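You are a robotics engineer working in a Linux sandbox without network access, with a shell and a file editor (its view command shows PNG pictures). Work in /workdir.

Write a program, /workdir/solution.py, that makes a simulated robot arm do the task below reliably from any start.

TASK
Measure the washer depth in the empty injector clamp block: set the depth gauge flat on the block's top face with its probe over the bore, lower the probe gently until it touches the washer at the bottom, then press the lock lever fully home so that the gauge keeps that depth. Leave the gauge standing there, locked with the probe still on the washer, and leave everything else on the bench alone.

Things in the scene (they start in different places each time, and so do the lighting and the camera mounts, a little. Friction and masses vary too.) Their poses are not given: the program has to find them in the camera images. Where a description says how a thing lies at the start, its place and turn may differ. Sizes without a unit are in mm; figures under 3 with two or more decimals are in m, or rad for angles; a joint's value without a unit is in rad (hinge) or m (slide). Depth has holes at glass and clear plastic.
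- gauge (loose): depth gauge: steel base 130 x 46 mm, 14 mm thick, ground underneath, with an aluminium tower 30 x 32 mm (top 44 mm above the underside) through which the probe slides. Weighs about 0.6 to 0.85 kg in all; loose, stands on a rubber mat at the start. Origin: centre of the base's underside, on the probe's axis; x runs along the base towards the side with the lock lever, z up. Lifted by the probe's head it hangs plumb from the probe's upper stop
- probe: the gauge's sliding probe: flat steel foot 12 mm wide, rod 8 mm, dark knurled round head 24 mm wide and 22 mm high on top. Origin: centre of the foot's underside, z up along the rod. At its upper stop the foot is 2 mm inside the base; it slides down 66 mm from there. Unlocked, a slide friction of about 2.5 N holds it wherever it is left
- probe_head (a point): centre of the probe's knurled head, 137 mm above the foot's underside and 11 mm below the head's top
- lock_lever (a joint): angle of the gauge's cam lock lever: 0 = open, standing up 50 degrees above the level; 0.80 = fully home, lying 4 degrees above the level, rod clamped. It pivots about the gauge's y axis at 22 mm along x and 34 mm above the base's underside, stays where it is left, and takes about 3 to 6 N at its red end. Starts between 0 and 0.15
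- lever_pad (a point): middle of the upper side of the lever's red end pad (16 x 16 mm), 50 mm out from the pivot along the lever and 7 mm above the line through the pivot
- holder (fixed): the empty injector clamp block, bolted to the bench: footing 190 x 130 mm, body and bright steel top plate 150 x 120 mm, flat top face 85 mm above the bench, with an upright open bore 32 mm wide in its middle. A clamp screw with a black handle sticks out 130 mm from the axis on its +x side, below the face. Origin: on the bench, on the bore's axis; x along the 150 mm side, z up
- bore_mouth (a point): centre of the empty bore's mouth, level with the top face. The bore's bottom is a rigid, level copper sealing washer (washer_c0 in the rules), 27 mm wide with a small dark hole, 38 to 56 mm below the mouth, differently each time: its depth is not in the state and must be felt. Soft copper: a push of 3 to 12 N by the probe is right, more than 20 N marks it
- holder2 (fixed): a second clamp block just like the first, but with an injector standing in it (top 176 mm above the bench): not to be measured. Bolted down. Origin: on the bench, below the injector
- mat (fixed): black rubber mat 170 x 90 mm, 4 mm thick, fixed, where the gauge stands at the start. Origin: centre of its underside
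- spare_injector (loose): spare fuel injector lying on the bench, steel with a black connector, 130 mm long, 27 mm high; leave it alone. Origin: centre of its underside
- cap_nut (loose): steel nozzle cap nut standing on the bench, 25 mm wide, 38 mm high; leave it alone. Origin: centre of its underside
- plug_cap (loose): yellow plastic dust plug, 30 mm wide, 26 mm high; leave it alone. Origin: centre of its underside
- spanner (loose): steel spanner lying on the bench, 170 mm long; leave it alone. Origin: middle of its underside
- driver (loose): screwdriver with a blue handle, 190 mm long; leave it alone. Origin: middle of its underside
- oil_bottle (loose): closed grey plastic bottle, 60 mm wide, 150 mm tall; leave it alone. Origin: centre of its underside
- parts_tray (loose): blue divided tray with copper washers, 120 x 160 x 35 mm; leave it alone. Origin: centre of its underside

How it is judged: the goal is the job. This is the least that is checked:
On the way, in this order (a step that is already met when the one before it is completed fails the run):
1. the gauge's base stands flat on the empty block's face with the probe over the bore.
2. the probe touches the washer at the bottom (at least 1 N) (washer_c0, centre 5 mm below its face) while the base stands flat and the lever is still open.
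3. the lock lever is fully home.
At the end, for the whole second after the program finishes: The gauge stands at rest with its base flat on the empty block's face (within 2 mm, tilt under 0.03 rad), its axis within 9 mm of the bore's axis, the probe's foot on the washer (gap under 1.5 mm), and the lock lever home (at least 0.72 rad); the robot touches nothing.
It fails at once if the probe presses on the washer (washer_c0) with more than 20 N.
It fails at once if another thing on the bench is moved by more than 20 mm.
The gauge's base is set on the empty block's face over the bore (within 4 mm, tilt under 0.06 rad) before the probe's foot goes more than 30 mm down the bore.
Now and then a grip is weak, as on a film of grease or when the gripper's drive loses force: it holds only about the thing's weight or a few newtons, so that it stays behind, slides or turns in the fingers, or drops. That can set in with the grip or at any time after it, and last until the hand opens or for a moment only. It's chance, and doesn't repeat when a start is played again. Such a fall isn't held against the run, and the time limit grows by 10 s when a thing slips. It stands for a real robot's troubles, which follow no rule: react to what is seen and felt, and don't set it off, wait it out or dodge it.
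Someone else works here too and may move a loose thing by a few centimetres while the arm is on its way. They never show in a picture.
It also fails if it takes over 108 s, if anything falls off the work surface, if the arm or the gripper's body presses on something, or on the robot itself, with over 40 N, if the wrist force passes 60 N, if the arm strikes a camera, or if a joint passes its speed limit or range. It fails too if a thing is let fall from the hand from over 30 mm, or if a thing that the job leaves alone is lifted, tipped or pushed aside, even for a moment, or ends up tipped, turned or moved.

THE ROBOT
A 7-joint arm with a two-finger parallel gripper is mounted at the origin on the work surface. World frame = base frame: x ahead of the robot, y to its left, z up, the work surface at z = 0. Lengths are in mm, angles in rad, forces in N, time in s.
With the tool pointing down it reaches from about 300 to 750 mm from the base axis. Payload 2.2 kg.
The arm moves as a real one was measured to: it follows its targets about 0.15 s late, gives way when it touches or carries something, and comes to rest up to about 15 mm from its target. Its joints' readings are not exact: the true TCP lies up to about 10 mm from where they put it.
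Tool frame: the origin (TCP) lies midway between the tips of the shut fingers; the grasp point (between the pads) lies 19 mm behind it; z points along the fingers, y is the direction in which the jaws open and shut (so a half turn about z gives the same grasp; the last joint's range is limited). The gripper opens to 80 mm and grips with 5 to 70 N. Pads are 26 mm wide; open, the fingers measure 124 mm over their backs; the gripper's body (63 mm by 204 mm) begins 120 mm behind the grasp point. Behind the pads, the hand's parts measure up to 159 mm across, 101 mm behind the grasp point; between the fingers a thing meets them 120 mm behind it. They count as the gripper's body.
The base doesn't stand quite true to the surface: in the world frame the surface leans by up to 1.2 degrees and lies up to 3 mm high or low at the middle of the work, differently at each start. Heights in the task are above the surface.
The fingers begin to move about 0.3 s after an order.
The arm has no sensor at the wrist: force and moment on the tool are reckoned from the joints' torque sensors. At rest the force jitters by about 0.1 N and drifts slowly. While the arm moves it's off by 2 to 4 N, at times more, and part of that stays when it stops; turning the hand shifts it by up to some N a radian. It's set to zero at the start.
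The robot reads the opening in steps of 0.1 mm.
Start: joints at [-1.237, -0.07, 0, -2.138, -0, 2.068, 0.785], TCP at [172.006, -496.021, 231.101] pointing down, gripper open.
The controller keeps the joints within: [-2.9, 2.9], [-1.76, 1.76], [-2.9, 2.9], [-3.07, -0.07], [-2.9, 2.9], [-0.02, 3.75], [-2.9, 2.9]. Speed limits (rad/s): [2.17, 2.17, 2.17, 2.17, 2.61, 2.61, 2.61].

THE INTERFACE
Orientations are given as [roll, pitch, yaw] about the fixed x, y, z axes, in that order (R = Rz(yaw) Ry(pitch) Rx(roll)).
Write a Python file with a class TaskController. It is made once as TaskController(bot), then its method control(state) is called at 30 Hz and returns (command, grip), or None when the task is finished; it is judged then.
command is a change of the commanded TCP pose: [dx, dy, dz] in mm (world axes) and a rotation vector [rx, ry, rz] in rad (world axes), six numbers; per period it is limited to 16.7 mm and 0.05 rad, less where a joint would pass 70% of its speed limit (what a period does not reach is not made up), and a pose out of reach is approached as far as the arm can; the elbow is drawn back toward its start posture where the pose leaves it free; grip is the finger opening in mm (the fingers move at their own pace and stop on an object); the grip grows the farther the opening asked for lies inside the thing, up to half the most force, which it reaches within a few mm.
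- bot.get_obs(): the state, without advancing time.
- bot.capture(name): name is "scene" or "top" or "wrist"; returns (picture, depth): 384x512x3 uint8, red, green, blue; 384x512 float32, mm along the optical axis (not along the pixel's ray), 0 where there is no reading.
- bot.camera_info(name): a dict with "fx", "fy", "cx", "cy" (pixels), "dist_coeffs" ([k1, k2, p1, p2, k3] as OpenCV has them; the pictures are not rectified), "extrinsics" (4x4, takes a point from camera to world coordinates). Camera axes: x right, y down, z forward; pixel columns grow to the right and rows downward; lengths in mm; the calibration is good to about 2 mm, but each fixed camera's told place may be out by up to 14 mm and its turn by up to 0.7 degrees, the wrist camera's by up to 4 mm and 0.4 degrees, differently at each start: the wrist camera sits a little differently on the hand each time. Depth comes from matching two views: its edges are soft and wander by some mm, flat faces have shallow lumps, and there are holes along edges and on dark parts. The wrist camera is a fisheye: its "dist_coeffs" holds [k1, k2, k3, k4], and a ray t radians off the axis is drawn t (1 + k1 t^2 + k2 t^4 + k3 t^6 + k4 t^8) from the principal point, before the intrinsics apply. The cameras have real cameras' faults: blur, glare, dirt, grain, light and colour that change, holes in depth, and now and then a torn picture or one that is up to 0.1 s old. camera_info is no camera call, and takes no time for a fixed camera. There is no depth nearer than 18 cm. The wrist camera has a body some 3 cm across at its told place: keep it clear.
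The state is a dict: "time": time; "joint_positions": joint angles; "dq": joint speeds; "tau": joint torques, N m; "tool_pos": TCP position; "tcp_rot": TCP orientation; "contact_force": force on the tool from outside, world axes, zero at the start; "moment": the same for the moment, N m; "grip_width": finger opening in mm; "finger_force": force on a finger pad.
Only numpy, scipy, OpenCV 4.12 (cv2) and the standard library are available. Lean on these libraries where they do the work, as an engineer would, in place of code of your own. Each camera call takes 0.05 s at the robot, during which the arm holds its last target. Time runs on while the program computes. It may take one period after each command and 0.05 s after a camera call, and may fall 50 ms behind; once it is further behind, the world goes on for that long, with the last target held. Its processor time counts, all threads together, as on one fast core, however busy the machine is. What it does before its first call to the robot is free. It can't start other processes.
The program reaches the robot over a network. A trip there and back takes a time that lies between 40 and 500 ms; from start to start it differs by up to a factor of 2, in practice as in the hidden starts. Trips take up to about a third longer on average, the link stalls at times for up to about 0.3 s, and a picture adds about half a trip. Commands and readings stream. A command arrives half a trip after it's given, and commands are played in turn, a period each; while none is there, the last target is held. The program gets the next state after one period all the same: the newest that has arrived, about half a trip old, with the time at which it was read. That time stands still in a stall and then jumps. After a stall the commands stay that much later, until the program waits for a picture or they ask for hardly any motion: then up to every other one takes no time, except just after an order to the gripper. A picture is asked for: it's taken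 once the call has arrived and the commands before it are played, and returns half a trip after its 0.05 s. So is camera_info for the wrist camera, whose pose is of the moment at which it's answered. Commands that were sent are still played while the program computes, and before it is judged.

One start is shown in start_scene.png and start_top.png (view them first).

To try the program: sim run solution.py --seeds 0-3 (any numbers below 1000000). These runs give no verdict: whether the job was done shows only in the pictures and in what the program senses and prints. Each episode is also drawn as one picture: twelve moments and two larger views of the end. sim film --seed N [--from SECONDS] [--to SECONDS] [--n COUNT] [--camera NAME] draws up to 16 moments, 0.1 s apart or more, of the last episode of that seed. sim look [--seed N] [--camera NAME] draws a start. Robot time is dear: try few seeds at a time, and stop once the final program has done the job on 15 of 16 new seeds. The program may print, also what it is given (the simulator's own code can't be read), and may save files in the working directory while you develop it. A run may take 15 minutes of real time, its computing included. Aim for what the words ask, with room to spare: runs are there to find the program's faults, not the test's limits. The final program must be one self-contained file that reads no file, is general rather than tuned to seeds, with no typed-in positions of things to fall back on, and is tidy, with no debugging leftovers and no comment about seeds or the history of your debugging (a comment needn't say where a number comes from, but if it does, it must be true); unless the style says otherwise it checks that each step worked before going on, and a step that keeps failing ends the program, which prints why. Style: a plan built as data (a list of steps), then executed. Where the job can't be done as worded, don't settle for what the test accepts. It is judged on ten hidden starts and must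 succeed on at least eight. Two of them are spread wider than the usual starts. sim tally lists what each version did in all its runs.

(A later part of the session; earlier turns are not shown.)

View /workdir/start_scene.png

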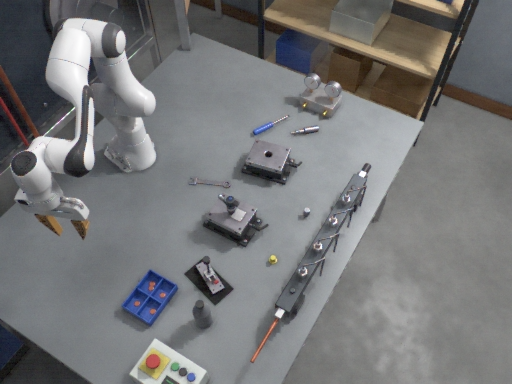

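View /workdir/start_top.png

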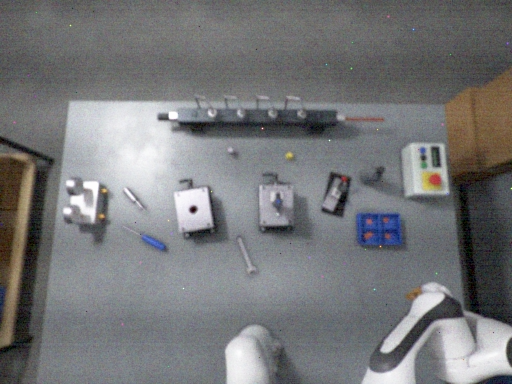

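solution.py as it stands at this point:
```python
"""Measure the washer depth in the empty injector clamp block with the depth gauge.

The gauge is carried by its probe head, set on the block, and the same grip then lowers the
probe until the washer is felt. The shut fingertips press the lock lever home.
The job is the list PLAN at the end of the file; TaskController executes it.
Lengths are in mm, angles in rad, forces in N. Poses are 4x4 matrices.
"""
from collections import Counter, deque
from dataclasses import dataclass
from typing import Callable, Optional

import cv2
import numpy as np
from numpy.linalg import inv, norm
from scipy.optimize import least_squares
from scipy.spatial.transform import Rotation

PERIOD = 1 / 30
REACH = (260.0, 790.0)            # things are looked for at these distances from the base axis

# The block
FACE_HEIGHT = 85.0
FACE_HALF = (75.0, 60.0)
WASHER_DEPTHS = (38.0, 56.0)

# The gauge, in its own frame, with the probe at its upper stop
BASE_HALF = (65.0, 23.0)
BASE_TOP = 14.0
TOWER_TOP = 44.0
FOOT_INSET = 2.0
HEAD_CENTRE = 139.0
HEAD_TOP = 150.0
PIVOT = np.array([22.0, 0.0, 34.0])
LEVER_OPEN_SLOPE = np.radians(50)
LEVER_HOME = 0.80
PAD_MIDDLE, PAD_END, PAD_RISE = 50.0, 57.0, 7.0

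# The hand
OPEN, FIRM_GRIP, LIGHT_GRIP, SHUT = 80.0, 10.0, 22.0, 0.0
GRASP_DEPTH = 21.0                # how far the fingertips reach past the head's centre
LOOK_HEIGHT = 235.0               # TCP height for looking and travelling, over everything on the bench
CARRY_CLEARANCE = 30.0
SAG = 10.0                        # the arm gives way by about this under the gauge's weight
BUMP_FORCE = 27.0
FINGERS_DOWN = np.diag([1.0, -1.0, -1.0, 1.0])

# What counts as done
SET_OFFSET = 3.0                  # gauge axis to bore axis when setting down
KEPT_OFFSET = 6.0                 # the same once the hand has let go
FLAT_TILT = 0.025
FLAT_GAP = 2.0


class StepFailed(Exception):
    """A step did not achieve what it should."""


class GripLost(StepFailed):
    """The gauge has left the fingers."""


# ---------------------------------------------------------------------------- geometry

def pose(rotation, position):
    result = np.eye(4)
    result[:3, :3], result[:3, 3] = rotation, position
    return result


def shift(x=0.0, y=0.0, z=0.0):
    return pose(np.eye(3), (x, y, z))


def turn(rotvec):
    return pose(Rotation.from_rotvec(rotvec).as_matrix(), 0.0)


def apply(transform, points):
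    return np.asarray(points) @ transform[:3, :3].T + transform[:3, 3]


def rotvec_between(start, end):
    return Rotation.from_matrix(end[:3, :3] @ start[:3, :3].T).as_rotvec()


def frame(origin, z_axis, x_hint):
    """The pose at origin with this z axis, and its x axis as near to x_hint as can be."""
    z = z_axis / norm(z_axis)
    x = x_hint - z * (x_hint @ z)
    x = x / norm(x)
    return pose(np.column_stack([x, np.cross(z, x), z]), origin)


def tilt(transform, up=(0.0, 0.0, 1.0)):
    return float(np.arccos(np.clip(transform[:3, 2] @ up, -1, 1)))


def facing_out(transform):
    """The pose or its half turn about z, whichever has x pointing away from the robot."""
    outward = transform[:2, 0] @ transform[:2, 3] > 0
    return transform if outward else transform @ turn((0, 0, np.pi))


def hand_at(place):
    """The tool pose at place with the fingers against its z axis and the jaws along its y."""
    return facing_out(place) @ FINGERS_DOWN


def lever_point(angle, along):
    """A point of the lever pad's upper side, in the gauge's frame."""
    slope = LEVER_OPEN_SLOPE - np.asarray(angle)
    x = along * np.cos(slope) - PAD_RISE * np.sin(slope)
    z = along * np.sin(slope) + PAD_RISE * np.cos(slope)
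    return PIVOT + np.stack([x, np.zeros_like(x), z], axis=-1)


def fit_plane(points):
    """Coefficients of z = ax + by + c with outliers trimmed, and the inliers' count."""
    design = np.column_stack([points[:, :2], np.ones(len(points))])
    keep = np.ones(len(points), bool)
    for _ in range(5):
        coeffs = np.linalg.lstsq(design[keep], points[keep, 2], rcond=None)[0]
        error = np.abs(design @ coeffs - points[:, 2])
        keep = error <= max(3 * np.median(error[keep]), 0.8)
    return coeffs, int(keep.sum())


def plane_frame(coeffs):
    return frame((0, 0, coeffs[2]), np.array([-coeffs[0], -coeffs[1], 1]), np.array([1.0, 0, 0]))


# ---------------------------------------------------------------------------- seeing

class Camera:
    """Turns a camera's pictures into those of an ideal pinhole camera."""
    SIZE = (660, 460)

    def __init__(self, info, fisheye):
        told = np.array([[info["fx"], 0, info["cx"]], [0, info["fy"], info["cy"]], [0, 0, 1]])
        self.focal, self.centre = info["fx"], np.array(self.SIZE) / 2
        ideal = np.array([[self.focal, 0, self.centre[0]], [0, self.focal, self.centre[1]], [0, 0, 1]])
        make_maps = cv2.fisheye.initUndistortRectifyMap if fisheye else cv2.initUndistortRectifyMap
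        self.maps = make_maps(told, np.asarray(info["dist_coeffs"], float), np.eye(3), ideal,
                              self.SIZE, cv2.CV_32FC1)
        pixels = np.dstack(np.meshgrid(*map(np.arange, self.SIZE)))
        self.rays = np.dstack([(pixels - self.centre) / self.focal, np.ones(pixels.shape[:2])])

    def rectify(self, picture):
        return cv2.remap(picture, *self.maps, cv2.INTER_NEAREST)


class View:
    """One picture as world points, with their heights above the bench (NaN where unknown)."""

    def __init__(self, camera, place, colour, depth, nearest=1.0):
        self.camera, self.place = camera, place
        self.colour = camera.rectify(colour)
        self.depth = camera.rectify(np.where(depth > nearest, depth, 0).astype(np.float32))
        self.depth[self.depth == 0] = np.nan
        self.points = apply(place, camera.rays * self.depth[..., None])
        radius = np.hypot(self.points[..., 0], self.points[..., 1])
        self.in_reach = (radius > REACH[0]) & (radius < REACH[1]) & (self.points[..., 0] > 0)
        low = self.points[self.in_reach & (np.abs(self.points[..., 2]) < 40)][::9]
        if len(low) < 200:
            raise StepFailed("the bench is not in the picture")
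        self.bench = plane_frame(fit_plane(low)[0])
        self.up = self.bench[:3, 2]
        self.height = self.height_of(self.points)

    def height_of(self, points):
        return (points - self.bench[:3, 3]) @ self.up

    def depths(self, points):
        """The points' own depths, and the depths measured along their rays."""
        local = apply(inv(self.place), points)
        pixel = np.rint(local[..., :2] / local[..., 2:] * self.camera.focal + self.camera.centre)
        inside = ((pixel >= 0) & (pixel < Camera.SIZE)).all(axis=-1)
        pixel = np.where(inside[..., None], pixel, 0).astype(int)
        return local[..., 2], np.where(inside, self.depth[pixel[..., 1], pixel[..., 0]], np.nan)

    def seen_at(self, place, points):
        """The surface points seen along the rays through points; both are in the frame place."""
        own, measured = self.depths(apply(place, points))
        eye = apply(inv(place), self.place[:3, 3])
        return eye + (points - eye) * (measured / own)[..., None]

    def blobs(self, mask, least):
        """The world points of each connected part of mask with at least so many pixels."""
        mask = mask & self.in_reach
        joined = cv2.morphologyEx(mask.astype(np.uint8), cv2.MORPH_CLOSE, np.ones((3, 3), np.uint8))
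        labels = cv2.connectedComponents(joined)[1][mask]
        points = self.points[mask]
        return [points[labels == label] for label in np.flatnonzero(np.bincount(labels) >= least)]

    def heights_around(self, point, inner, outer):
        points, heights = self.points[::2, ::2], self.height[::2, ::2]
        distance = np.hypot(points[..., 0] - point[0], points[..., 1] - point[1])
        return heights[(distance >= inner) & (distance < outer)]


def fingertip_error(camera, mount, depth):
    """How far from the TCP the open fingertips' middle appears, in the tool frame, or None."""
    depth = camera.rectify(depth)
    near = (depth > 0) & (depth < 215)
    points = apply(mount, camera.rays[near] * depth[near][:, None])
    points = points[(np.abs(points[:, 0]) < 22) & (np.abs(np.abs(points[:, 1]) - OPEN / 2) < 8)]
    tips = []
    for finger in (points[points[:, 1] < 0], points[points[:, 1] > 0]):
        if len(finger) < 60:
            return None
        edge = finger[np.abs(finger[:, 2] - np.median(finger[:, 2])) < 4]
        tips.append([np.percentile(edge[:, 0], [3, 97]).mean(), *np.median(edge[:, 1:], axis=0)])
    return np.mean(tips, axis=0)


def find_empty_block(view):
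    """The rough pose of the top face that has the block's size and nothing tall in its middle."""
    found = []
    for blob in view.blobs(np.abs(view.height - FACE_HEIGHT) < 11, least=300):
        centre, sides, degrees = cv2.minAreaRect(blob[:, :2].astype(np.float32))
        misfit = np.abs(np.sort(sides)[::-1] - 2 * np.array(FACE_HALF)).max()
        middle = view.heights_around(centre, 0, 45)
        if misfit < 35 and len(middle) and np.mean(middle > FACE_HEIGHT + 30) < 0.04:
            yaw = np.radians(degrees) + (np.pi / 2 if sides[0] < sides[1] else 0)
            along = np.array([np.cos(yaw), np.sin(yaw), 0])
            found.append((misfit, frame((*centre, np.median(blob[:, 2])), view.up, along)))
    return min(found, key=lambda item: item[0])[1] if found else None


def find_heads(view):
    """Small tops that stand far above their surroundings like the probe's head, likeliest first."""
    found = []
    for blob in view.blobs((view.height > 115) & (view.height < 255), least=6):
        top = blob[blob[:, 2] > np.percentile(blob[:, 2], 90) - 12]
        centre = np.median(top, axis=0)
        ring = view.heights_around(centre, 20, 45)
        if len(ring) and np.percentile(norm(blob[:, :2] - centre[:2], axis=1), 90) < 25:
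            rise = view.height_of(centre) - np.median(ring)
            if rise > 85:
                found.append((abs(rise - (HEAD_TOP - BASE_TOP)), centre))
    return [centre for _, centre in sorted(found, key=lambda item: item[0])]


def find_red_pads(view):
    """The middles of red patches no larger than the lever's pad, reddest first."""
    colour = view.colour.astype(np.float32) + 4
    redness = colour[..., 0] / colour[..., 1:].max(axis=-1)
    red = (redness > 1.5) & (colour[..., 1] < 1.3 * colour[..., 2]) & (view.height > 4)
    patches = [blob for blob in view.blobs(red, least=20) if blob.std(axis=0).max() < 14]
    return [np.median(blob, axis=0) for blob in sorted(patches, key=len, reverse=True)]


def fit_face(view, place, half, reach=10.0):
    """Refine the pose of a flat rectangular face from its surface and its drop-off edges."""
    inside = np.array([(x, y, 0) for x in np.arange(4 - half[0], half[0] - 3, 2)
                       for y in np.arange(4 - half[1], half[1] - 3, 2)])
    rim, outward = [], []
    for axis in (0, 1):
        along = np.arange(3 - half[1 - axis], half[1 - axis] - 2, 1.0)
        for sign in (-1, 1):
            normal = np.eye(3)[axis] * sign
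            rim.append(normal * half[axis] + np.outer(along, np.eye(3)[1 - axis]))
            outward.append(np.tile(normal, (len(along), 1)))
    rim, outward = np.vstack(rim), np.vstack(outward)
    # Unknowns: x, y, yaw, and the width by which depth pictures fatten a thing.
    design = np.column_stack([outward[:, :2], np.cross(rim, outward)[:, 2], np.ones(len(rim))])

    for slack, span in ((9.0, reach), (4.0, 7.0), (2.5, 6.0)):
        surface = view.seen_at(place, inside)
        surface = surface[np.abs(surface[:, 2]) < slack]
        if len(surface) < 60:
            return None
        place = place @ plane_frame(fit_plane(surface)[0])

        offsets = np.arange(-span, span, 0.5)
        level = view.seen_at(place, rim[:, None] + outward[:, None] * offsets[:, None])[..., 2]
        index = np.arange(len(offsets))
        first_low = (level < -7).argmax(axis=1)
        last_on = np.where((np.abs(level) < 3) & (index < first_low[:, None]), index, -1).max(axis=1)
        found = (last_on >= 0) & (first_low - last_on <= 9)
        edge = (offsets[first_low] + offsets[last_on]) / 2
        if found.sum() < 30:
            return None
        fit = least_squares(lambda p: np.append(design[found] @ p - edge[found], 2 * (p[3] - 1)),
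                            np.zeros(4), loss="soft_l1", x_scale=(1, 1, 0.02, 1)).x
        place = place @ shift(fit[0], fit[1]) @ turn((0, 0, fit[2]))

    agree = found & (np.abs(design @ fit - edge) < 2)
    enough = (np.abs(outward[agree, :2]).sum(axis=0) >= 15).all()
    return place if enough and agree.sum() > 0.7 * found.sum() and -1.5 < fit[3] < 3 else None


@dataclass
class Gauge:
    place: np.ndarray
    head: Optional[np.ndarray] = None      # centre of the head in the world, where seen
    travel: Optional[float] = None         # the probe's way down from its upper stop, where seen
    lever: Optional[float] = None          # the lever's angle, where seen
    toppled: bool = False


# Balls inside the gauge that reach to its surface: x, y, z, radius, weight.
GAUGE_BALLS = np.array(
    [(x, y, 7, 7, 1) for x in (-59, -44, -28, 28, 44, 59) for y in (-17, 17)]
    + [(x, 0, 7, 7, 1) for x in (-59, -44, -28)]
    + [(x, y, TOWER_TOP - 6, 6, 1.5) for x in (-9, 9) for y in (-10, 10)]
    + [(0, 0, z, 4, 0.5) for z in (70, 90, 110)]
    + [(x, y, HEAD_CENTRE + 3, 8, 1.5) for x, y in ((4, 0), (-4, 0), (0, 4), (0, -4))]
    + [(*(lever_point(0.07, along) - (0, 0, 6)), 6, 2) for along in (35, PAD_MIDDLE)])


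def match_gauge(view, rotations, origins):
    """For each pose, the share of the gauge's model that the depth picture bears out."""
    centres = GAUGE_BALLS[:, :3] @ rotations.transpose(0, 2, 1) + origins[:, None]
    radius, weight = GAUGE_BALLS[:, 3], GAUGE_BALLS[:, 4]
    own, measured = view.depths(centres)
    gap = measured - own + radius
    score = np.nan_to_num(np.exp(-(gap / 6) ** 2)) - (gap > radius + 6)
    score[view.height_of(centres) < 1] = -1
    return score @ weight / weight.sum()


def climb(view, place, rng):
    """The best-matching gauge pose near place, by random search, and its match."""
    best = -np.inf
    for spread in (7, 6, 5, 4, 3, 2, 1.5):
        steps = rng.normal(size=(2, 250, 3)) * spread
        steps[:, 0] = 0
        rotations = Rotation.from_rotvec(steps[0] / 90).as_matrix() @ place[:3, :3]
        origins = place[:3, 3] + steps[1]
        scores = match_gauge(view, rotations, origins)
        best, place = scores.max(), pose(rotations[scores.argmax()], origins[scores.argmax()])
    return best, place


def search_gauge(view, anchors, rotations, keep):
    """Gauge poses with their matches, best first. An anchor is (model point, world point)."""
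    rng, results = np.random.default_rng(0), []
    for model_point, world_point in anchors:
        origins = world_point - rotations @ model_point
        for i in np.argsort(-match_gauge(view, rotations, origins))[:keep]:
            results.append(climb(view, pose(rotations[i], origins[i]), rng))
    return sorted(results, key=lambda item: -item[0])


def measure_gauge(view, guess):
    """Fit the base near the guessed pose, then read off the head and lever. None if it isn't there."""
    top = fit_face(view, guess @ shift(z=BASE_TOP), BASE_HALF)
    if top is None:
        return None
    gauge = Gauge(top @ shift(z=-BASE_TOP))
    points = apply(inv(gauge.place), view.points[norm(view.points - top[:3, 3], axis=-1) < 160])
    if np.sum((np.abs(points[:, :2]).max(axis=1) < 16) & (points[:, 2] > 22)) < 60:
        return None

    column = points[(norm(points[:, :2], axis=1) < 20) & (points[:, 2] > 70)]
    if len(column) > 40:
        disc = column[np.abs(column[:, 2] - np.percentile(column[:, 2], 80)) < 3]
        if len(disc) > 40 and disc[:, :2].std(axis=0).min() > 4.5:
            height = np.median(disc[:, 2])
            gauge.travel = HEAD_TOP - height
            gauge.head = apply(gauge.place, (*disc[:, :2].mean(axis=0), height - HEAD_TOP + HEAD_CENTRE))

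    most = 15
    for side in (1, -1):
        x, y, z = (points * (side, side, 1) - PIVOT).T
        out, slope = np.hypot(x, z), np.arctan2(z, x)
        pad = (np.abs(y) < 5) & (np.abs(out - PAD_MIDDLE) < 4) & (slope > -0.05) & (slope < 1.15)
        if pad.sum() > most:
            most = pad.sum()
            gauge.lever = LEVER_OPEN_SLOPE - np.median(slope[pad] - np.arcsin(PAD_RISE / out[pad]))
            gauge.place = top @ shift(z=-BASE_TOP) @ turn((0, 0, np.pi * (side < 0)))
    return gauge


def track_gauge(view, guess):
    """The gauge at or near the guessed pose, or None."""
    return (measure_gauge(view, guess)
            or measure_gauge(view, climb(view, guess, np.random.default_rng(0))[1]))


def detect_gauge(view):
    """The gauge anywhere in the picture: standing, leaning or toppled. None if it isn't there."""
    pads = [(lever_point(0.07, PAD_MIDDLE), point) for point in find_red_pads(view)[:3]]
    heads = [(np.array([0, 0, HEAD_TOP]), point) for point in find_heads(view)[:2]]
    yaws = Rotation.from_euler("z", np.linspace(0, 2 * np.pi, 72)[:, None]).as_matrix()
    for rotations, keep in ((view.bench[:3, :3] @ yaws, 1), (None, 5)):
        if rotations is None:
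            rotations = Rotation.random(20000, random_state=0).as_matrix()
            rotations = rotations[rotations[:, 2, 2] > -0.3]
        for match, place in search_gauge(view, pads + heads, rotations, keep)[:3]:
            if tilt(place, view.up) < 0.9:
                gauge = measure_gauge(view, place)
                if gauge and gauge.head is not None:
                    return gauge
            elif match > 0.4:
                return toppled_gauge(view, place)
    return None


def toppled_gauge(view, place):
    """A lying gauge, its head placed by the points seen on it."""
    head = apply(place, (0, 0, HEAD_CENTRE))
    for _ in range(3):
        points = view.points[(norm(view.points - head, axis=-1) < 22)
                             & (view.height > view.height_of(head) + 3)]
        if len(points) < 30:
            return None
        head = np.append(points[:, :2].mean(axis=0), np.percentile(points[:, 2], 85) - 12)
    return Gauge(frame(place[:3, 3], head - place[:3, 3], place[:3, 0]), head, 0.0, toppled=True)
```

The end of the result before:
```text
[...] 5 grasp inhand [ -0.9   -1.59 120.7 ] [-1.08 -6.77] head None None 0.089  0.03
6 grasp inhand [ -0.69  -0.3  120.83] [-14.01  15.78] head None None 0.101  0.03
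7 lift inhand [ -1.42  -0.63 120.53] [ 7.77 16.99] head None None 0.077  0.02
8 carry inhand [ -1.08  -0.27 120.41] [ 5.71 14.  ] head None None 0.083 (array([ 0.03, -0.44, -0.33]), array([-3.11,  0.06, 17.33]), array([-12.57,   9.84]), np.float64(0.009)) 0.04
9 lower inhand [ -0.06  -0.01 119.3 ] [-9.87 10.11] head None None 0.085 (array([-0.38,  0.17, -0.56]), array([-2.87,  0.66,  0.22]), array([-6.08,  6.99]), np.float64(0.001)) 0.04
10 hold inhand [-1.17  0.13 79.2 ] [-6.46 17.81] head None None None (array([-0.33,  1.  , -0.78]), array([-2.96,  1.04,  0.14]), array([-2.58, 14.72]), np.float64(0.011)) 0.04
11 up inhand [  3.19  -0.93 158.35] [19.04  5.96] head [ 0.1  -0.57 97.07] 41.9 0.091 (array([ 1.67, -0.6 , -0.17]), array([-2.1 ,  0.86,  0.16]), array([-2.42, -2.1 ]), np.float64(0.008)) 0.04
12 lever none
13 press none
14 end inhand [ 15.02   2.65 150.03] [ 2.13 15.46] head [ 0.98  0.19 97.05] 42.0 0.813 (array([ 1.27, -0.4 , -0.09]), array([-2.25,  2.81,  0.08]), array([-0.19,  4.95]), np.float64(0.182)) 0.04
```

```bash
cd /workdir; python3 - <<'EOF'
s=open('solution.py').read()
s=s.replace('''    """How far from the TCP the open fingertips' middle appears, in the tool frame, or None."""''','''    """How far to the side of the TCP the open fingertips' middle appears: tool x, y, or None."""''')
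s=s.replace("tips.append([np.percentile(edge[:, 0], [3, 97]).mean(), *np.median(edge[:, 1:], axis=0)])","tips.append([np.percentile(edge[:, 0], [3, 97]).mean(), np.median(edge[:, 1])])")
s=s.replace('''            rise = view.height_of(centre) - np.median(ring)
            if rise > 85:
                found.append((abs(rise - (HEAD_TOP - BASE_TOP)), centre))''','''            rise = view.height_of(centre) - np.median(ring)
            bulk = np.mean(ring > view.height_of(centre) - 60)
            if rise > 85:
                found.append((abs(rise - (HEAD_TOP - BASE_TOP)) + 200 * bulk, centre))''')
s=s.replace('''def detect_gauge(view):
    """The gauge anywhere in the picture: standing, leaning or toppled. None if it isn't there."""''','''def detect_gauge(view, may_have_fallen):
    """The gauge anywhere in the picture: standing, or leaning or toppled after a fall. Or None."""''')
s=s.replace('''    for rotations, keep in ((view.bench[:3, :3] @ yaws, 1), (None, 5)):
        if rotations is None:
            rotations = Rotation.random(20000, random_state=0).as_matrix()
            rotations = rotations[rotations[:, 2, 2] > -0.3]
''','''    searches = [(view.bench[:3, :3] @ yaws, 1)] + [(ANY_ATTITUDE, 5)] * may_have_fallen
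    for rotations, keep in searches:
''')
s=s.replace('''

def match_gauge(''','''ANY_ATTITUDE = Rotation.random(20000, random_state=0).as_matrix()
ANY_ATTITUDE = ANY_ATTITUDE[ANY_ATTITUDE[:, 2, 2] > -0.3]


def match_gauge(''')
s=s.replace('''def lever_point(''','''def between(start, end, share):
    """The pose part of the way from start to end, on an arc about the robot's base."""
    a, b = [np.array([np.hypot(x, y), np.arctan2(y, x), z]) for x, y, z in (start[:3, 3], end[:3, 3])]
    radius, bearing, height = a + (b - a) * share
    return pose((turn(rotvec_between(start, end) * share) @ start)[:3, :3],
                (radius * np.cos(bearing), radius * np.sin(bearing), height))


def lever_point(''')
s+='''

# ---------------------------------------------------------------------------- moving

class Arm:
    """The robot. Its motions are generators that yield one (command, grip) per period."""

    def __init__(self, bot):
        self.bot, self.state = bot, bot.get_obs()
        self.target = self.tool
        self.lead = np.eye(4)          # the target as seen from the tool when the arm last rested
        self.grip, self.holding = OPEN, False
        self.cameras, self.mount, self.trip = {}, None, 0.0

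    @property
    def tool(self):
        return pose(Rotation.from_euler("xyz", self.state["tcp_rot"]).as_matrix(), self.state["tool_pos"])

    @property
    def push(self):
        """The upward force on the tool."""
        return self.state["contact_force"][2]

    @property
    def moving(self):
        return np.abs(self.state["dq"]).max() > 0.025

    def send(self, target):
        command = np.append(target[:3, 3] - self.target[:3, 3], rotvec_between(self.target, target))
        self.target = target
        yield command, self.grip
        if self.holding and self.state["grip_width"] < FIRM_GRIP + 5:
            raise GripLost("the gauge slipped out of the fingers")

    def wait(self, seconds):
        for _ in range(round(seconds / PERIOD)):
            yield from self.send(self.target)

    def glide(self, target, speed=210.0, guarded=True):
        """Move the target smoothly, at this mean speed."""
        start = self.target
        seconds = max(norm(target[:3, 3] - start[:3, 3]) / speed, norm(rotvec_between(start, target)) / 0.65)
        for u in np.linspace(0, 1, round(np.hypot(seconds, 0.6) / PERIOD))[1:]:
            yield from self.send(between(start, target, u ** 3 * (10 - 15 * u + 6 * u * u)))
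            if guarded and norm(self.state["contact_force"]) > BUMP_FORCE:
                yield from self.glide(self.tool, guarded=False)
                raise StepFailed("the hand ran into something")

    def place(self, tool, speed=70.0):
        """Move the tool a short way, allowing for how far it last rested from its target."""
        yield from self.glide(tool @ self.lead, speed)

    def rise_to(self, height, speed=150.0):
        if height > self.target[2, 3]:
            yield from self.glide(shift(z=height - self.target[2, 3]) @ self.target, speed, guarded=False)

    def settle(self):
        """Wait until the readings show the arm at rest after its last command."""
        yield from self.wait(1.2 * self.trip + 0.35)
        for _ in range(30):
            if not self.moving:
                break
            yield from self.wait(PERIOD)
        self.lead = inv(self.tool) @ self.target

    def set_grip(self, opening):
        """Order an opening and wait until the fingers have stopped."""
        self.grip, self.holding = opening, False
        yield from self.wait(1.2 * self.trip + 0.4)
        for _ in range(15):
            before = self.state
            yield from self.wait(0.2)
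            if self.state["time"] > before["time"] + 0.1 and (
                    abs(self.state["grip_width"] - before["grip_width"]) < 0.4):
                break

    def calibrate(self):
        """Time the link, and correct the wrist camera's told mount by the open fingertips."""
        start = self.bot.get_obs()["time"]
        info = self.bot.camera_info("wrist")
        self.state = self.bot.get_obs()
        self.trip = min(max(self.state["time"] - start, 0.1), 0.6)
        self.cameras["wrist"] = Camera(info, fisheye=True)
        self.mount = inv(self.tool) @ info["extrinsics"]
        error = fingertip_error(self.cameras["wrist"], self.mount, self.bot.capture("wrist")[1])
        if error is None or norm(error) > 8:
            raise StepFailed("the fingertips are not where the wrist camera should see them")
        self.mount = shift(*-error) @ self.mount

    def look_from(self, name):
        info = self.bot.camera_info(name)
        return View(Camera(info, fisheye=False), np.asarray(info["extrinsics"]), *self.bot.capture(name))

    def look(self, measure, what):
        """Take wrist pictures at rest until measure(view) finds what is looked for."""
        yield from self.wait(0.45)
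        for _ in range(2):
            for _ in range(3):
                colour, depth = self.bot.capture("wrist")
                self.state = self.bot.get_obs()
                if not self.moving:
                    break
                yield from self.wait(0.2)
            self.lead = inv(self.tool) @ self.target
            found = measure(View(self.cameras["wrist"], self.tool @ self.mount, colour, depth, FINGER_RANGE))
            if found is not None:
                return found
            yield from self.wait(0.1)
        raise StepFailed(f"can't see {what}")


class Feeler:
    """Tells a hard stop from sliding: the force climbs while the hand no longer advances."""

    def __init__(self, arm):
        self.arm, self.history = arm, deque(maxlen=300)
        self.rise, self.stalled = 0.0, False

    def update(self):
        self.history.append((self.arm.state["time"], self.arm.state["tool_pos"][2], self.arm.push))
        time, height, push = np.array(self.history).T
        sliding = (height > height[-1] + 1.5) & (height < height[-1] + 6)
        self.rise = push[-3:].mean() - (np.median(push[sliding]) if sliding.any() else push[0])
        earlier = height[time < time[-1] - 0.4]
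        self.stalled = len(earlier) > 0 and earlier[-1] - height[-1] < 0.2 * FEEL_SPEED

    @property
    def at_stop(self):
        return self.rise > STOP_FORCE and self.stalled or self.rise > 2 * STOP_FORCE

    def ease_off(self, keep):
        """Take back the push that came after the stop was met, all but keep."""
        yield from self.arm.settle()
        self.update()
        yield from self.arm.glide(shift(z=max(self.rise - keep, 0) / STIFFNESS) @ self.arm.target, 12)


# ---------------------------------------------------------------------------- the job

class Job:
    """What is known about the bench, and the actions that the plan is made of."""

    def __init__(self, bot):
        self.arm = Arm(bot)
        self.face = None               # pose of the empty block's top face, at the bore's mouth
        self.washer_seen = None        # the washer's depth as pictured, to cross-check the felt one
        self.gauge = None
        self.spots = []                # where to look for the gauge
        self.tall = np.empty((0, 3))   # points of things that stand higher than the block
        self.in_hand = None            # the gauge in the tool frame, the probe at its upper stop
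        self.head_in_hand = None
        self.free_push = 0.0           # the force reading with nothing in the hand
        self.touches = 0               # how often the washer has been felt since the gauge was set
        self.has_fallen = False
        self.surveys = self.searches = 0

    # ------------------------------------------------------------ conditions and measurements

    def seating_fault(self, allowed):
        """What keeps the gauge from standing flat over the bore, or None."""
        on_face = inv(self.face) @ self.gauge.place
        if norm(on_face[:2, 3]) > allowed:
            return f"the gauge is {norm(on_face[:2, 3]):.1f} mm off the bore"
        if abs(on_face[2, 3]) > FLAT_GAP or tilt(on_face) > FLAT_TILT:
            return f"the base is not flat: gap {on_face[2, 3]:.1f} mm, tilt {tilt(on_face):.3f}"
        return None

    def probe_fault(self):
        """What speaks against the probe's foot being on the washer, or None."""
        depth = self.gauge.travel - FOOT_INSET
        least = WASHER_DEPTHS[0] if self.washer_seen is None or self.touches > 1 else self.washer_seen
        return f"the foot is only {depth:.1f} mm down the bore" if depth < least - 1.5 else None

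    def is_toppled(self):
        return self.gauge.toppled

    def needs_setting(self):
        return self.seating_fault(SET_OFFSET) is not None

    def update_face(self, view):
        """Refit the block in this picture; the arm's readings shift it a little from pose to pose."""
        face = fit_face(view, self.face, FACE_HALF, reach=16)
        if face is not None:
            self.face = face
        return face is not None

    def note_tall_things(self, view, error=(0, 0, 0)):
        points = view.points[view.in_reach & (view.height > FACE_HEIGHT + 12) & (view.height < 200)]
        points = points[::3] + error
        for head in find_heads(view)[:1]:
            points = points[norm(points[:, :2] - (head + error)[:2], axis=1) > 40]
        self.tall = np.vstack([self.tall, points])

    def see_free_gauge(self, view):
        """The gauge, wherever it stands or lies."""
        gauge = self.gauge and not self.gauge.toppled and track_gauge(view, self.gauge.place)
        if not gauge or gauge.head is None:
            gauge = detect_gauge(view, self.has_fallen)
        if gauge and norm(gauge.place[:2, 3] - self.face[:2, 3]) < 50:
            self.update_face(view)
        return gauge

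    def see_gauge_on_block(self, view):
        gauge = self.update_face(view) and track_gauge(view, self.gauge.place)
        return gauge if gauge and gauge.head is not None and gauge.lever is not None else None

    def look_at_held_gauge(self, over_block):
        """Measure how the gauge hangs in the hand, and the block under it in the same picture."""
        def measure(view):
            gauge = track_gauge(view, self.arm.tool @ self.in_hand)
            return gauge if gauge and (not over_block or self.update_face(view)) else None

        try:
            self.gauge = yield from self.arm.look(measure, "the gauge in the hand")
        except StepFailed:
            if self.arm.push > self.free_push - 3:
                raise GripLost("the gauge no longer hangs in the hand") from None
            raise
        seen = inv(self.arm.tool) @ self.gauge.place
        # The line from base to head gives the axis more finely than the base's small visible face.
        axis = np.append(self.head_in_hand[:2] - seen[:2, 3], -HEAD_CENTRE)
        by_head = frame(seen[:3, 3], axis, seen[:3, 0])
        self.in_hand = by_head if tilt(by_head, seen[:3, 2]) < 0.04 else seen

    def seat_pose(self):
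        """The tool pose that has the held gauge flat over the bore, along the block."""
        options = [self.face @ turn((0, 0, yaw)) @ inv(self.in_hand) for yaw in (0, np.pi)]
        return max(options, key=lambda tool: tool[:2, 0] @ tool[:2, 3])

    def probe_travel(self):
        """How far the hand is below the pose at which the base meets the face."""
        return (self.seat_pose() - self.arm.tool)[:3, 3] @ self.face[:3, 2]

    def carry_level(self):
        """The height for the base's underside that clears everything on the way to the block."""
        highest = max(self.face[2, 3], self.gauge.place[2, 3] if not self.arm.holding else -np.inf)
        start, end = self.arm.tool @ self.in_hand, self.seat_pose() @ self.in_hand
        for share in np.linspace(0, 1, 15):
            local = apply(inv(between(start, end, share)), self.tall)
            under = (np.abs(local[:, :2]) < np.add(BASE_HALF, 28)).all(axis=1)
            if under.sum() > 8:
                highest = max(highest, np.percentile(self.tall[under, 2], 97))
        return highest + CARRY_CLEARANCE

    def view_pose(self, point, along, height):
        """The tool pose that has the wrist camera nearly over point."""
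        over = hand_at(frame((*point[:2], height), np.array([0, 0, 1.0]), along))
        return over @ shift(x=-VIEW_SETBACK)

    def stand_back(self):
        """Rise clear of the gauge on the block, open the hand, and look at it."""
        arm, height = self.arm, self.face[2, 3] + 150
        yield from arm.rise_to(height - 15)
        arm.grip = OPEN
        middle = apply(self.gauge.place, (15, 0, 0))
        yield from arm.glide(self.view_pose(middle, self.gauge.place[:3, 0], height), 120)
        yield from arm.wait(0.3)
        self.gauge = yield from arm.look(self.see_gauge_on_block, "the gauge on the block")

    # ------------------------------------------------------------ actions

    def calibrate(self):
        yield from self.arm.wait(PERIOD)
        self.arm.calibrate()

    def survey(self):
        yield from self.arm.wait(PERIOD)
        self.surveys += 1
        self.overview = self.arm.look_from("top" if self.surveys % 2 else "scene")
        self.face = find_empty_block(self.overview)
        if self.face is None:
            raise StepFailed("can't see the empty block")
        self.spots = find_heads(self.overview)[:2] + [self.face[:3, 3]]

    def inspect_block(self):
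        def measure(view):
            rough = find_empty_block(view)
            face = None if rough is None else fit_face(view, rough, FACE_HALF)
            return None if face is None else (view, face)

        rough = self.face
        yield from self.arm.glide(self.view_pose(rough[:3, 3], rough[:3, 0], LOOK_HEIGHT))
        view, self.face = yield from self.arm.look(measure, "the empty block's face")
        error = self.face[:3, 3] - rough[:3, 3]
        self.spots = [spot + error for spot in self.spots]
        self.note_tall_things(self.overview, error)
        self.note_tall_things(view)
        points = apply(inv(self.face), view.points[view.height < FACE_HEIGHT - 30])
        bottom = points[norm(points[:, :2], axis=1) < 11, 2]
        if len(bottom) > 80 and bottom.std() < 2.5:
            self.washer_seen = -np.median(bottom)

    def find_gauge(self):
        """Look at the likely spots in turn, each first from near, then from higher up."""
        arm = self.arm
        if arm.grip != OPEN:
            yield from arm.set_grip(OPEN)
        spot = self.spots[self.searches // 2 % len(self.spots)]
        height = max(LOOK_HEIGHT, spot[2] + 80) + 110 * (self.searches % 2)
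        self.searches += 1
        yield from arm.rise_to(height - 40)
        yield from arm.glide(self.view_pose(spot, np.append(spot[:2], 0), height))
        self.gauge = yield from arm.look(self.see_free_gauge, "the gauge")
        self.spots.insert(0, self.gauge.head)
        self.searches = 0

    def stand_gauge_up(self):
        """Swing a toppled gauge up about its base's edge; the head turns in a light grip."""
        arm, lying, head = self.arm, self.gauge.place, self.gauge.head
        up = self.face[:3, 2]
        hand = hand_at(frame(head - up * 7, up, lying[:3, 2]))
        yield from arm.glide(hand @ shift(z=-150))
        yield from arm.glide(hand @ shift(z=-45), 120)
        yield from arm.settle()
        yield from arm.place(hand)
        yield from arm.settle()
        yield from arm.place(hand)
        yield from arm.set_grip(LIGHT_GRIP)
        corners = apply(lying, [(x, y, 0) for x in (-BASE_HALF[0], BASE_HALF[0])
                                for y in (-BASE_HALF[1], BASE_HALF[1])])
        edge = corners[np.argsort(corners[:, 2])[:2]].mean(axis=0)
        swing = Rotation.align_vectors(up, lying[:3, 2])[0].as_rotvec()
        start = arm.target
        for share in np.linspace(0, 1, 120):
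            moved = apply(turn(swing * share), head - edge) + edge - head
            yield from arm.send(shift(*moved + up * 4 * np.sin(np.pi * share)) @ start)
        yield from arm.settle()
        self.spots.insert(0, arm.tool[:3, 3])
        yield from self.find_gauge()
        if self.gauge.toppled:
            raise StepFailed("the gauge is still lying down")

    def grasp_pose(self):
        place = self.gauge.place
        axis = self.gauge.head - place[:3, 3]
        return hand_at(frame(self.gauge.head, axis, place[:3, 0])) @ shift(z=GRASP_DEPTH)

    def grasp_head(self):
        """Come down over the head with the jaws across the base, looking again on the way."""
        arm = self.arm
        above = self.grasp_pose() @ shift(z=-GRASP_DEPTH - 42)
        yield from arm.glide(above, 110)
        self.gauge = yield from arm.look(self.see_free_gauge, "the gauge under the hand")
        hand = self.grasp_pose()
        if self.gauge.toppled or norm((inv(above) @ hand)[:2, 3]) > 45:
            raise StepFailed("the gauge has been moved")
        if norm((inv(arm.tool) @ hand)[:2, 3]) > 15:
            yield from arm.place(hand @ shift(z=-GRASP_DEPTH - 30))
        for _ in range(3):
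            yield from arm.place(hand)
            base = yield from arm.look(lambda view: track_gauge(view, self.gauge.place), "the gauge's base")
            moved = base.place[:3, 3] - self.gauge.place[:3, 3]
            if norm(moved) > 10:
                raise StepFailed("the gauge has been moved")
            error = (inv(arm.tool) @ shift(*moved) @ hand)[:3, 3]
            if (np.abs(error) < (4, 2.5, 4)).all():
                break
            hand = shift(*moved) @ hand
            self.gauge.place, self.gauge.head = shift(*moved) @ self.gauge.place, self.gauge.head + moved
        else:
            raise StepFailed("can't centre the hand on the head")
        self.free_push = arm.push
        self.head_in_hand = np.array([error[0], 0, error[2] - GRASP_DEPTH])
        self.in_hand = inv(arm.tool) @ shift(*moved) @ self.gauge.place @ shift(z=-self.gauge.travel)
        yield from arm.set_grip(FIRM_GRIP)
        if not FIRM_GRIP + 5 < arm.state["grip_width"] < 28:
            raise StepFailed("the head is not between the fingers")
        arm.holding = True

    def lift_gauge(self):
        arm = self.arm
        self.touches = 0
        underside = (arm.tool @ self.in_hand)[2, 3]
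        wanted = max(self.carry_level(), min(underside + 20, 230))
        yield from arm.rise_to(arm.tool[2, 3] + wanted - underside + SAG, 90)
        yield from self.look_at_held_gauge(over_block=False)
        if self.in_hand[2, 3] > HEAD_CENTRE + 25 or self.gauge.place[2, 3] < self.face[2, 3]:
            raise StepFailed("the gauge has not come up with the hand")

    def carry_gauge(self):
        arm, seat = self.arm, self.seat_pose()
        clear = self.carry_level() - self.face[2, 3]
        yield from arm.rise_to(arm.target[2, 3] + self.carry_level() - self.gauge.place[2, 3] - 3)
        yield from arm.glide(shift(z=clear + SAG) @ seat, 150)
        yield from arm.glide(shift(z=HOVER + SAG) @ seat, 100)
        yield from self.look_at_held_gauge(over_block=True)
        if norm((inv(self.face) @ self.gauge.place)[:2, 3]) > 25:
            raise StepFailed("the gauge is not over the block")

    def set_gauge_down(self):
        """Centre the gauge just over the face, then lower it until the probe begins to slide."""
        arm, up = self.arm, self.face[:3, 2]
        for gap in (8, 6, 5):
            error = inv(self.seat_pose() @ self.in_hand) @ arm.tool @ self.in_hand
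            if norm(error[:2, 3]) < 1.5 and tilt(error) < 0.012:
                break
            yield from arm.place(self.seat_pose() @ shift(z=-gap))
            yield from self.look_at_held_gauge(over_block=True)
        yield from arm.place(self.seat_pose() @ shift(z=-3))
        while self.probe_travel() < 1 and arm.push < self.free_push + 7:
            yield from arm.send(shift(*-up * 10 * PERIOD) @ arm.target)
        for _ in range(3):
            self.gauge = yield from arm.look(
                lambda view: track_gauge(view, self.face @ turn((0, 0, self.yaw_on_face())))
                if self.update_face(view) else None, "the gauge on the block")
            break
        fault = self.seating_fault(SET_OFFSET)
        if fault:
            raise StepFailed(fault)

    def yaw_on_face(self):
        on_face = inv(self.face) @ self.gauge.place
        return np.arctan2(on_face[1, 0], on_face[0, 0])

    def lower_probe(self):
        """Push the probe down, slowly wherever the washer may be, until it is felt."""
        arm, up = self.arm, self.face[:3, 2]
        shallowest, deepest = np.add(WASHER_DEPTHS, FOOT_INSET)
        feeler, ordered = Feeler(arm), self.probe_travel()
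        while not (feeler.at_stop and self.probe_travel() > shallowest - 5):
            step = (15 if ordered < shallowest - 4 else FEEL_SPEED) * PERIOD
            ordered += step
            yield from arm.send(shift(*-up * step) @ arm.target)
            feeler.update()
            if self.probe_travel() > deepest + 6:
                raise StepFailed("no washer was felt: the fingers may be sliding on the head")
            if arm.push > self.free_push + 14:
                yield from feeler.ease_off(keep=0)
                raise StepFailed("the probe is stuck")
        self.touches += 1
        yield from feeler.ease_off(keep=2)

    def let_go(self):
        yield from self.arm.set_grip(OPEN)
        yield from self.stand_back()
        fault = self.seating_fault(KEPT_OFFSET - 2) or self.probe_fault()
        if fault:
            raise StepFailed(fault)

    def press_lever(self):
        """Follow the arc of the pad's end with the shut fingertips, so that the push stays upright."""
        arm, place = self.arm, self.gauge.place
        arc = lever_point(np.linspace(LEVER_HOME, min(self.gauge.lever, LEVER_HOME), 20), PAD_END)
        home, top = arc[0, 2], arc[-1, 2]

        def tip_at(height):
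            out = np.interp(height + 4, arc[:, 2], arc[:, 0]) - 3
            return pose(hand_at(place)[:3, :3], apply(place, (out, 0, height)))

        def tip_height():
            return apply(inv(place), arm.state["tool_pos"])[2]

        arm.grip = SHUT
        yield from arm.glide(tip_at(140), 120)
        yield from arm.glide(tip_at(top + 28), 70)
        yield from arm.settle()
        for height in (top + 14, top + 10, top + 8):
            yield from arm.place(tip_at(height))
            yield from arm.settle()
            if norm((inv(arm.tool) @ tip_at(height))[:2, 3]) < 2:
                break
        feeler, free = Feeler(arm), arm.push
        height = tip_height()
        lead = inv(tip_at(height)) @ arm.target
        while not (feeler.at_stop and tip_height() < home + 8):
            if arm.push > free + 17 or tip_height() < home - 10:
                break
            height -= (10 if height > home + 2 else FEEL_SPEED) * PERIOD
            yield from arm.send(tip_at(height) @ lead)
            feeler.update()
        yield from arm.glide(shift(z=20) @ arm.target, 14, guarded=False)
        yield from self.stand_back()
        if self.gauge.lever < LEVER_HOME - 0.035:
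            raise StepFailed(f"the lever stands at only {self.gauge.lever:.2f} rad")

    def check_result(self):
        yield from self.arm.wait(PERIOD)
        fault = self.seating_fault(KEPT_OFFSET) or self.probe_fault()
        if fault:
            raise StepFailed(fault)
        print(f"Done: the gauge is locked at a washer depth of {self.gauge.travel - FOOT_INSET:.1f} mm.")

    def note_lost_grip(self):
        """The gauge is now somewhere under the hand, in any attitude."""
        self.arm.holding, self.has_fallen, self.searches = False, True, 0
        self.spots.insert(0, np.append(self.arm.tool[:2, 3], FACE_HEIGHT + HEAD_TOP))


@dataclass(frozen=True)
class Step:
    name: str
    action: Callable
    on_failure: str                        # the step to go on from after a failure
    tries: int = 3
    when: Optional[Callable] = None        # the step is skipped unless this holds


AFTER_LOST_GRIP = "find gauge"
PLAN = [
    Step("calibrate", Job.calibrate, on_failure="calibrate"),
    Step("survey", Job.survey, on_failure="survey", tries=4),
    Step("inspect block", Job.inspect_block, on_failure="survey"),
    Step("find gauge", Job.find_gauge, on_failure="find gauge", tries=6),
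    Step("stand gauge up", Job.stand_gauge_up, on_failure="find gauge", when=Job.is_toppled),
    Step("grasp head", Job.grasp_head, on_failure="find gauge", tries=4),
    Step("lift gauge", Job.lift_gauge, on_failure="lift gauge", tries=4, when=Job.needs_setting),
    Step("carry gauge", Job.carry_gauge, on_failure="lift gauge", when=Job.needs_setting),
    Step("set gauge down", Job.set_gauge_down, on_failure="lift gauge", when=Job.needs_setting),
    Step("lower probe", Job.lower_probe, on_failure="find gauge"),
    Step("let go", Job.let_go, on_failure="find gauge"),
    Step("press lever", Job.press_lever, on_failure="press lever"),
    Step("check result", Job.check_result, on_failure="check result", tries=1),
]


class TaskController:
    def __init__(self, bot):
        self.job = Job(bot)
        self.commands = self.execute(PLAN)

    def control(self, state):
        self.job.arm.state = state
        return next(self.commands, None)

    def execute(self, plan):
        names = [step.name for step in plan]
        failures, index = Counter(), 0
        while index < len(plan):
            step = plan[index]
            index += 1
            if step.when and not step.when(self.job):
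                continue
            try:
                yield from step.action(self.job)
            except StepFailed as failure:
                failures[step.name] += 1
                print(f"{self.job.arm.state['time']:.1f} s: '{step.name}' failed: {failure}")
                if failures[step.name] >= step.tries:
                    print(f"Stopping: '{step.name}' has used up its {step.tries} tries.")
                    return
                if isinstance(failure, GripLost):
                    self.job.note_lost_grip()
                    index = names.index(AFTER_LOST_GRIP)
                else:
                    index = names.index(step.on_failure)
'''
s=s.replace('''BUMP_FORCE = 27.0
''','''HOVER = 16.0                      # the base's height over the face for the first look there
VIEW_SETBACK = 50.0               # the wrist camera sits ahead of the TCP
FINGER_RANGE = 205.0              # wrist depths under this are the fingers' own
STIFFNESS = 1.1                   # of the arm, upright, N/mm
FEEL_SPEED = 4.5                  # mm/s where a stop may come; the link's delay then adds little force
STOP_FORCE = 4.0                  # a rise by this much over the sliding force is a stop
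BUMP_FORCE = 27.0
''')
open('solution.py','w').write(s)
EOF
cat > dev/hook.py <<'EOF'

# ---- development logging, appended to a copy of the program
import pickle as _pk, os as _os, traceback as _tb, zlib as _z
np.set_printoptions(precision=2, suppress=True)
class _Bot:
    def __init__(s,b): s.b=b; s.caps=[]; s.tag=''; s.info={}
    def get_obs(s): return s.b.get_obs()
    def camera_info(s,n): s.info[n]=s.b.camera_info(n); return s.info[n]
    def capture(s,n):
        r=s.b.capture(n); s.caps.append((n,r[0],r[1],s.b.get_obs(),s.tag)); return r
_Base=TaskController
def _rep(j):
    o=''
    if j.gauge is not None:
        r=inv(j.face)@j.gauge.place; g=j.gauge
        o='rel %s tilt %s yaw %.3f trav %s lev %s'%(r[:3,3],r[:2,2]*1000,np.arctan2(r[1,0],r[0,0]),g.travel and round(g.travel,1),g.lever and round(g.lever,2))
    return o
def _wrap(st):
    def act(j):
        j.arm.bot.tag=st.name; n=len(j.arm.bot.caps)
        try: yield from st.action(j)
        finally:
            x=''
            if st.name=='calibrate': x='trip %.2f'%j.arm.trip
            elif st.name=='inspect block': x='face %s washer %s'%(j.face[:3,3],j.washer_seen)
            elif st.name in('grasp head','lift gauge') and j.in_hand is not None: x='inhand %s %s z %.0f'%(j.in_hand[:3,3],j.in_hand[:2,2]*1000,j.gauge.place[2,3])
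            elif st.name=='lower probe':
                f=[l[0]['contact_force'][2] for l in j.log if l[2]=='lower probe']; x='travel %.1f peak-slide %.1f peak-free %.1f'%(j.probe_travel(),max(f)-np.median(f),max(f)-j.free_push)
            elif st.name not in('survey','check result'): x=_rep(j)
            print('%5.1f %s [%d] %s'%(j.arm.state['time'],st.name,len(j.arm.bot.caps)-n,x))
    return Step(st.name,act,st.on_failure,st.tries,st.when)
PLAN=[_wrap(s) for s in PLAN]
class TaskController(_Base):
    def __init__(s,bot):
        s.b=_Bot(bot); super().__init__(s.b); s.job.log=[]; s.saved=False
    def control(s,st):
        try: r=super().control(st)
        except Exception: print(_tb.format_exc()); r=None
        s.job.log.append((st,s.job.arm.target,s.b.tag,s.job.arm.grip))
        if r is None or (st['time']>106 and not s.saved):
            s.saved=True
            p='/workdir/data/r_%d.pkl'%_os.getpid(); print(p); _pk.dump((s.job.log,s.b.caps,s.b.info,s.job.arm.mount),open(p,'wb'))
        return r
EOF
cat > dev/go.sh <<'EOF'
cd /workdir; cat solution.py $2 dev/hook.py > dev/logged.py; sim run dev/logged.py --seeds $1
EOF
sh dev/go.sh 2-5
```

```text
seed 2: ran (57.49 s, 0.6 s of it while the program computed)
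  peaks (forces smoothed over 0.04 s; joint_speed as a share of its limit): {'wrist_N': 8.73, 'joint_speed': 0.27}
  printed:
      0.2 calibrate [1] trip 0.23
      0.8 survey [1] 
      6.2 inspect block [1] face [554.05 198.63  90.3 ] washer 51.161875302705205
      8.6 find gauge [1] rel [-108.47  242.94  -84.99] tilt [  0.72 -10.6 ] yaw -3.000 trav -0.2 lev 0.17
     14.0 grasp head [2] inhand [ -0.68  -0.33 118.44] [ -4.36 -10.  ] z 6
     17.3 lift gauge [1] inhand [ -0.86  -0.46 118.29] [-7.97  3.33] z 181
     21.2 carry gauge [1] rel [ 5.83  2.6  17.9 ] tilt [-32.66  -5.82] yaw -3.121 trav None lev 0.13
     26.3 set gauge down [2] rel [-1.57  0.66  0.53] tilt [-9.09  1.95] yaw 3.137 trav None lev 0.13
     35.2 lower probe [0] travel 53.0 peak-slide 6.4 peak-free 8.5
     39.6 let go [1] rel [-0.34  0.85  0.12] tilt [-1.87  2.62] yaw 3.140 trav 53.4 lev 0.15
     55.7 press lever [1] rel [0.28 0.58 0.05] tilt [ 0.74 -4.88] yaw -3.140 trav 53.3 lev 0.81
    Done: the gauge is locked at a washer depth of 51.3 mm.
     55.8 check result [0] 
    /workdir/data/r_7768.pkl
seed 3: ran (60.95 s, 0.53 s of it while the program computed)
  peaks (forces smoothed over 0.04 s; joint_speed as a share of its limit): {'wrist_N': 8.4, 'joint_speed': 0.29}
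  printed:
      0.2 calibrate [1] trip 0.17
      0.7 survey [1] 
      5.0 inspect block [2] face [ 577.2  -234.85   87.73] washer 38.75882282792376
      9.9 find gauge [3] rel [-35.48 488.88 -71.72] tilt [-10.58 -12.97] yaw 0.188 trav 0.1 lev 0.02
     16.2 grasp head [3] inhand [  0.02  -0.94 120.16] [-20.41   4.07] z 8
     19.6 lift gauge [1] inhand [ -0.88  -1.59 120.33] [-2.25 11.45] z 198
     25.6 carry gauge [2] rel [-7.37 -0.48 17.23] tilt [19.97  1.01] yaw -0.002 trav None lev 0.0
     32.3 set gauge down [3] rel [-0.88  0.13  0.18] tilt [2.43 3.02] yaw 0.010 trav None lev -0.0
     38.3 lower probe [0] travel 40.3 peak-slide 6.2 peak-free 7.9
     42.6 let go [1] rel [-2.04  0.63  0.14] tilt [-2.78 -0.56] yaw 0.007 trav 41.0 lev 0.01
     59.3 press lever [1] rel [-2.19  0.53  0.14] tilt [-1.3   1.63] yaw 0.005 trav 41.0 lev 0.81
    Done: the gauge is locked at a washer depth of 39.0 mm.
     59.4 check result [0] 
    /workdir/data/r_7767.pkl
seed 4: ran (58.27 s, 0.48 s of it while the program computed)
  peaks (forces smoothed over 0.04 s; joint_speed as a share of its limit): {'wrist_N': 9.88, 'joint_speed': 0.43}
  printed:
      0.2 calibrate [1] trip 0.21
      0.7 survey [1] 
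      8.1 inspect block [3] face [527.26 340.77  89.63] washer 49.1908658652373
     10.4 find gauge [1] rel [-86.53 251.57 -81.94] tilt [ 0.73 -3.23] yaw -3.082 trav 0.1 lev 0.13
     15.9 grasp head [2] inhand [ -0.68  -3.91 119.97] [-18.03   7.83] z 8
     18.9 lift gauge [1] inhand [ -0.96  -2.7  119.95] [-5.49 19.44] z 181
     22.6 carry gauge [1] rel [ 5.81  3.95 17.48] tilt [-20.67 -16.89] yaw -3.121 trav None lev 0.11
     27.6 set gauge down [2] rel [-0.21  1.04 -0.15] tilt [ 9.31 -0.3 ] yaw -3.141 trav None lev 0.13
     36.2 lower probe [0] travel 51.1 peak-slide 6.7 peak-free 7.5
     40.4 let go [1] rel [1.02 1.57 0.12] tilt [1.64 0.06] yaw -3.130 trav 51.6 lev 0.11
     56.5 press lever [1] rel [1.1  1.47 0.06] tilt [ 1.67 -5.11] yaw -3.134 trav 51.6 lev 0.81
    Done: the gauge is locked at a washer depth of 49.6 mm.
     56.7 check result [0] 
    /workdir/data/r_7770.pkl
seed 5: ran (60.72 s, 0.62 s of it while the program computed)
  peaks (forces smoothed over 0.04 s; joint_speed as a share of its limit): {'wrist_N': 9.27, 'joint_speed': 0.28}
  printed:
      0.4 calibrate [1] trip 0.36
      0.9 survey [1] 
      5.0 inspect block [2] face [ 434.65 -380.7    81.02] washer 49.15756155736051
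      9.6 find gauge [3] rel [-218.92 -327.57  -74.69] tilt [15.36 10.33] yaw 3.067 trav 0.2 lev 0.06
     16.8 grasp head [3] inhand [ -3.43  -0.26 115.67] [-7.97 -4.97] z 5
     19.1 lift gauge [1] inhand [ -3.69  -0.   114.93] [-0.18  0.01] z 109
     23.4 carry gauge [1] rel [ 6.59 -2.15 16.86] tilt [-23.57  19.67] yaw 3.139 trav None lev 0.07
     30.4 set gauge down [3] rel [ 1.49  0.04 -0.09] tilt [4.34 0.36] yaw 3.136 trav None lev 0.07
     38.8 lower probe [0] travel 50.9 peak-slide 6.4 peak-free 8.5
     43.2 let go [1] rel [2.06 0.12 0.18] tilt [1.99 1.44] yaw 3.140 trav 51.6 lev 0.05
     59.0 press lever [1] rel [ 2.01 -0.24  0.19] tilt [2.23 1.07] yaw 3.133 trav 51.7 lev 0.81
    Done: the gauge is locked at a washer depth of 49.7 mm.
     59.1 check result [0] 
    /workdir/data/r_7771.pkl
seed 2 drawn, picture: /workdir/pics/film_10_2.png
seed 3 drawn, picture: /workdir/pics/film_10_3.png
seed 4 drawn, picture: /workdir/pics/film_10_4.png
seed 5 drawn, picture: /workdir/pics/film_10_5.png
4 run
```

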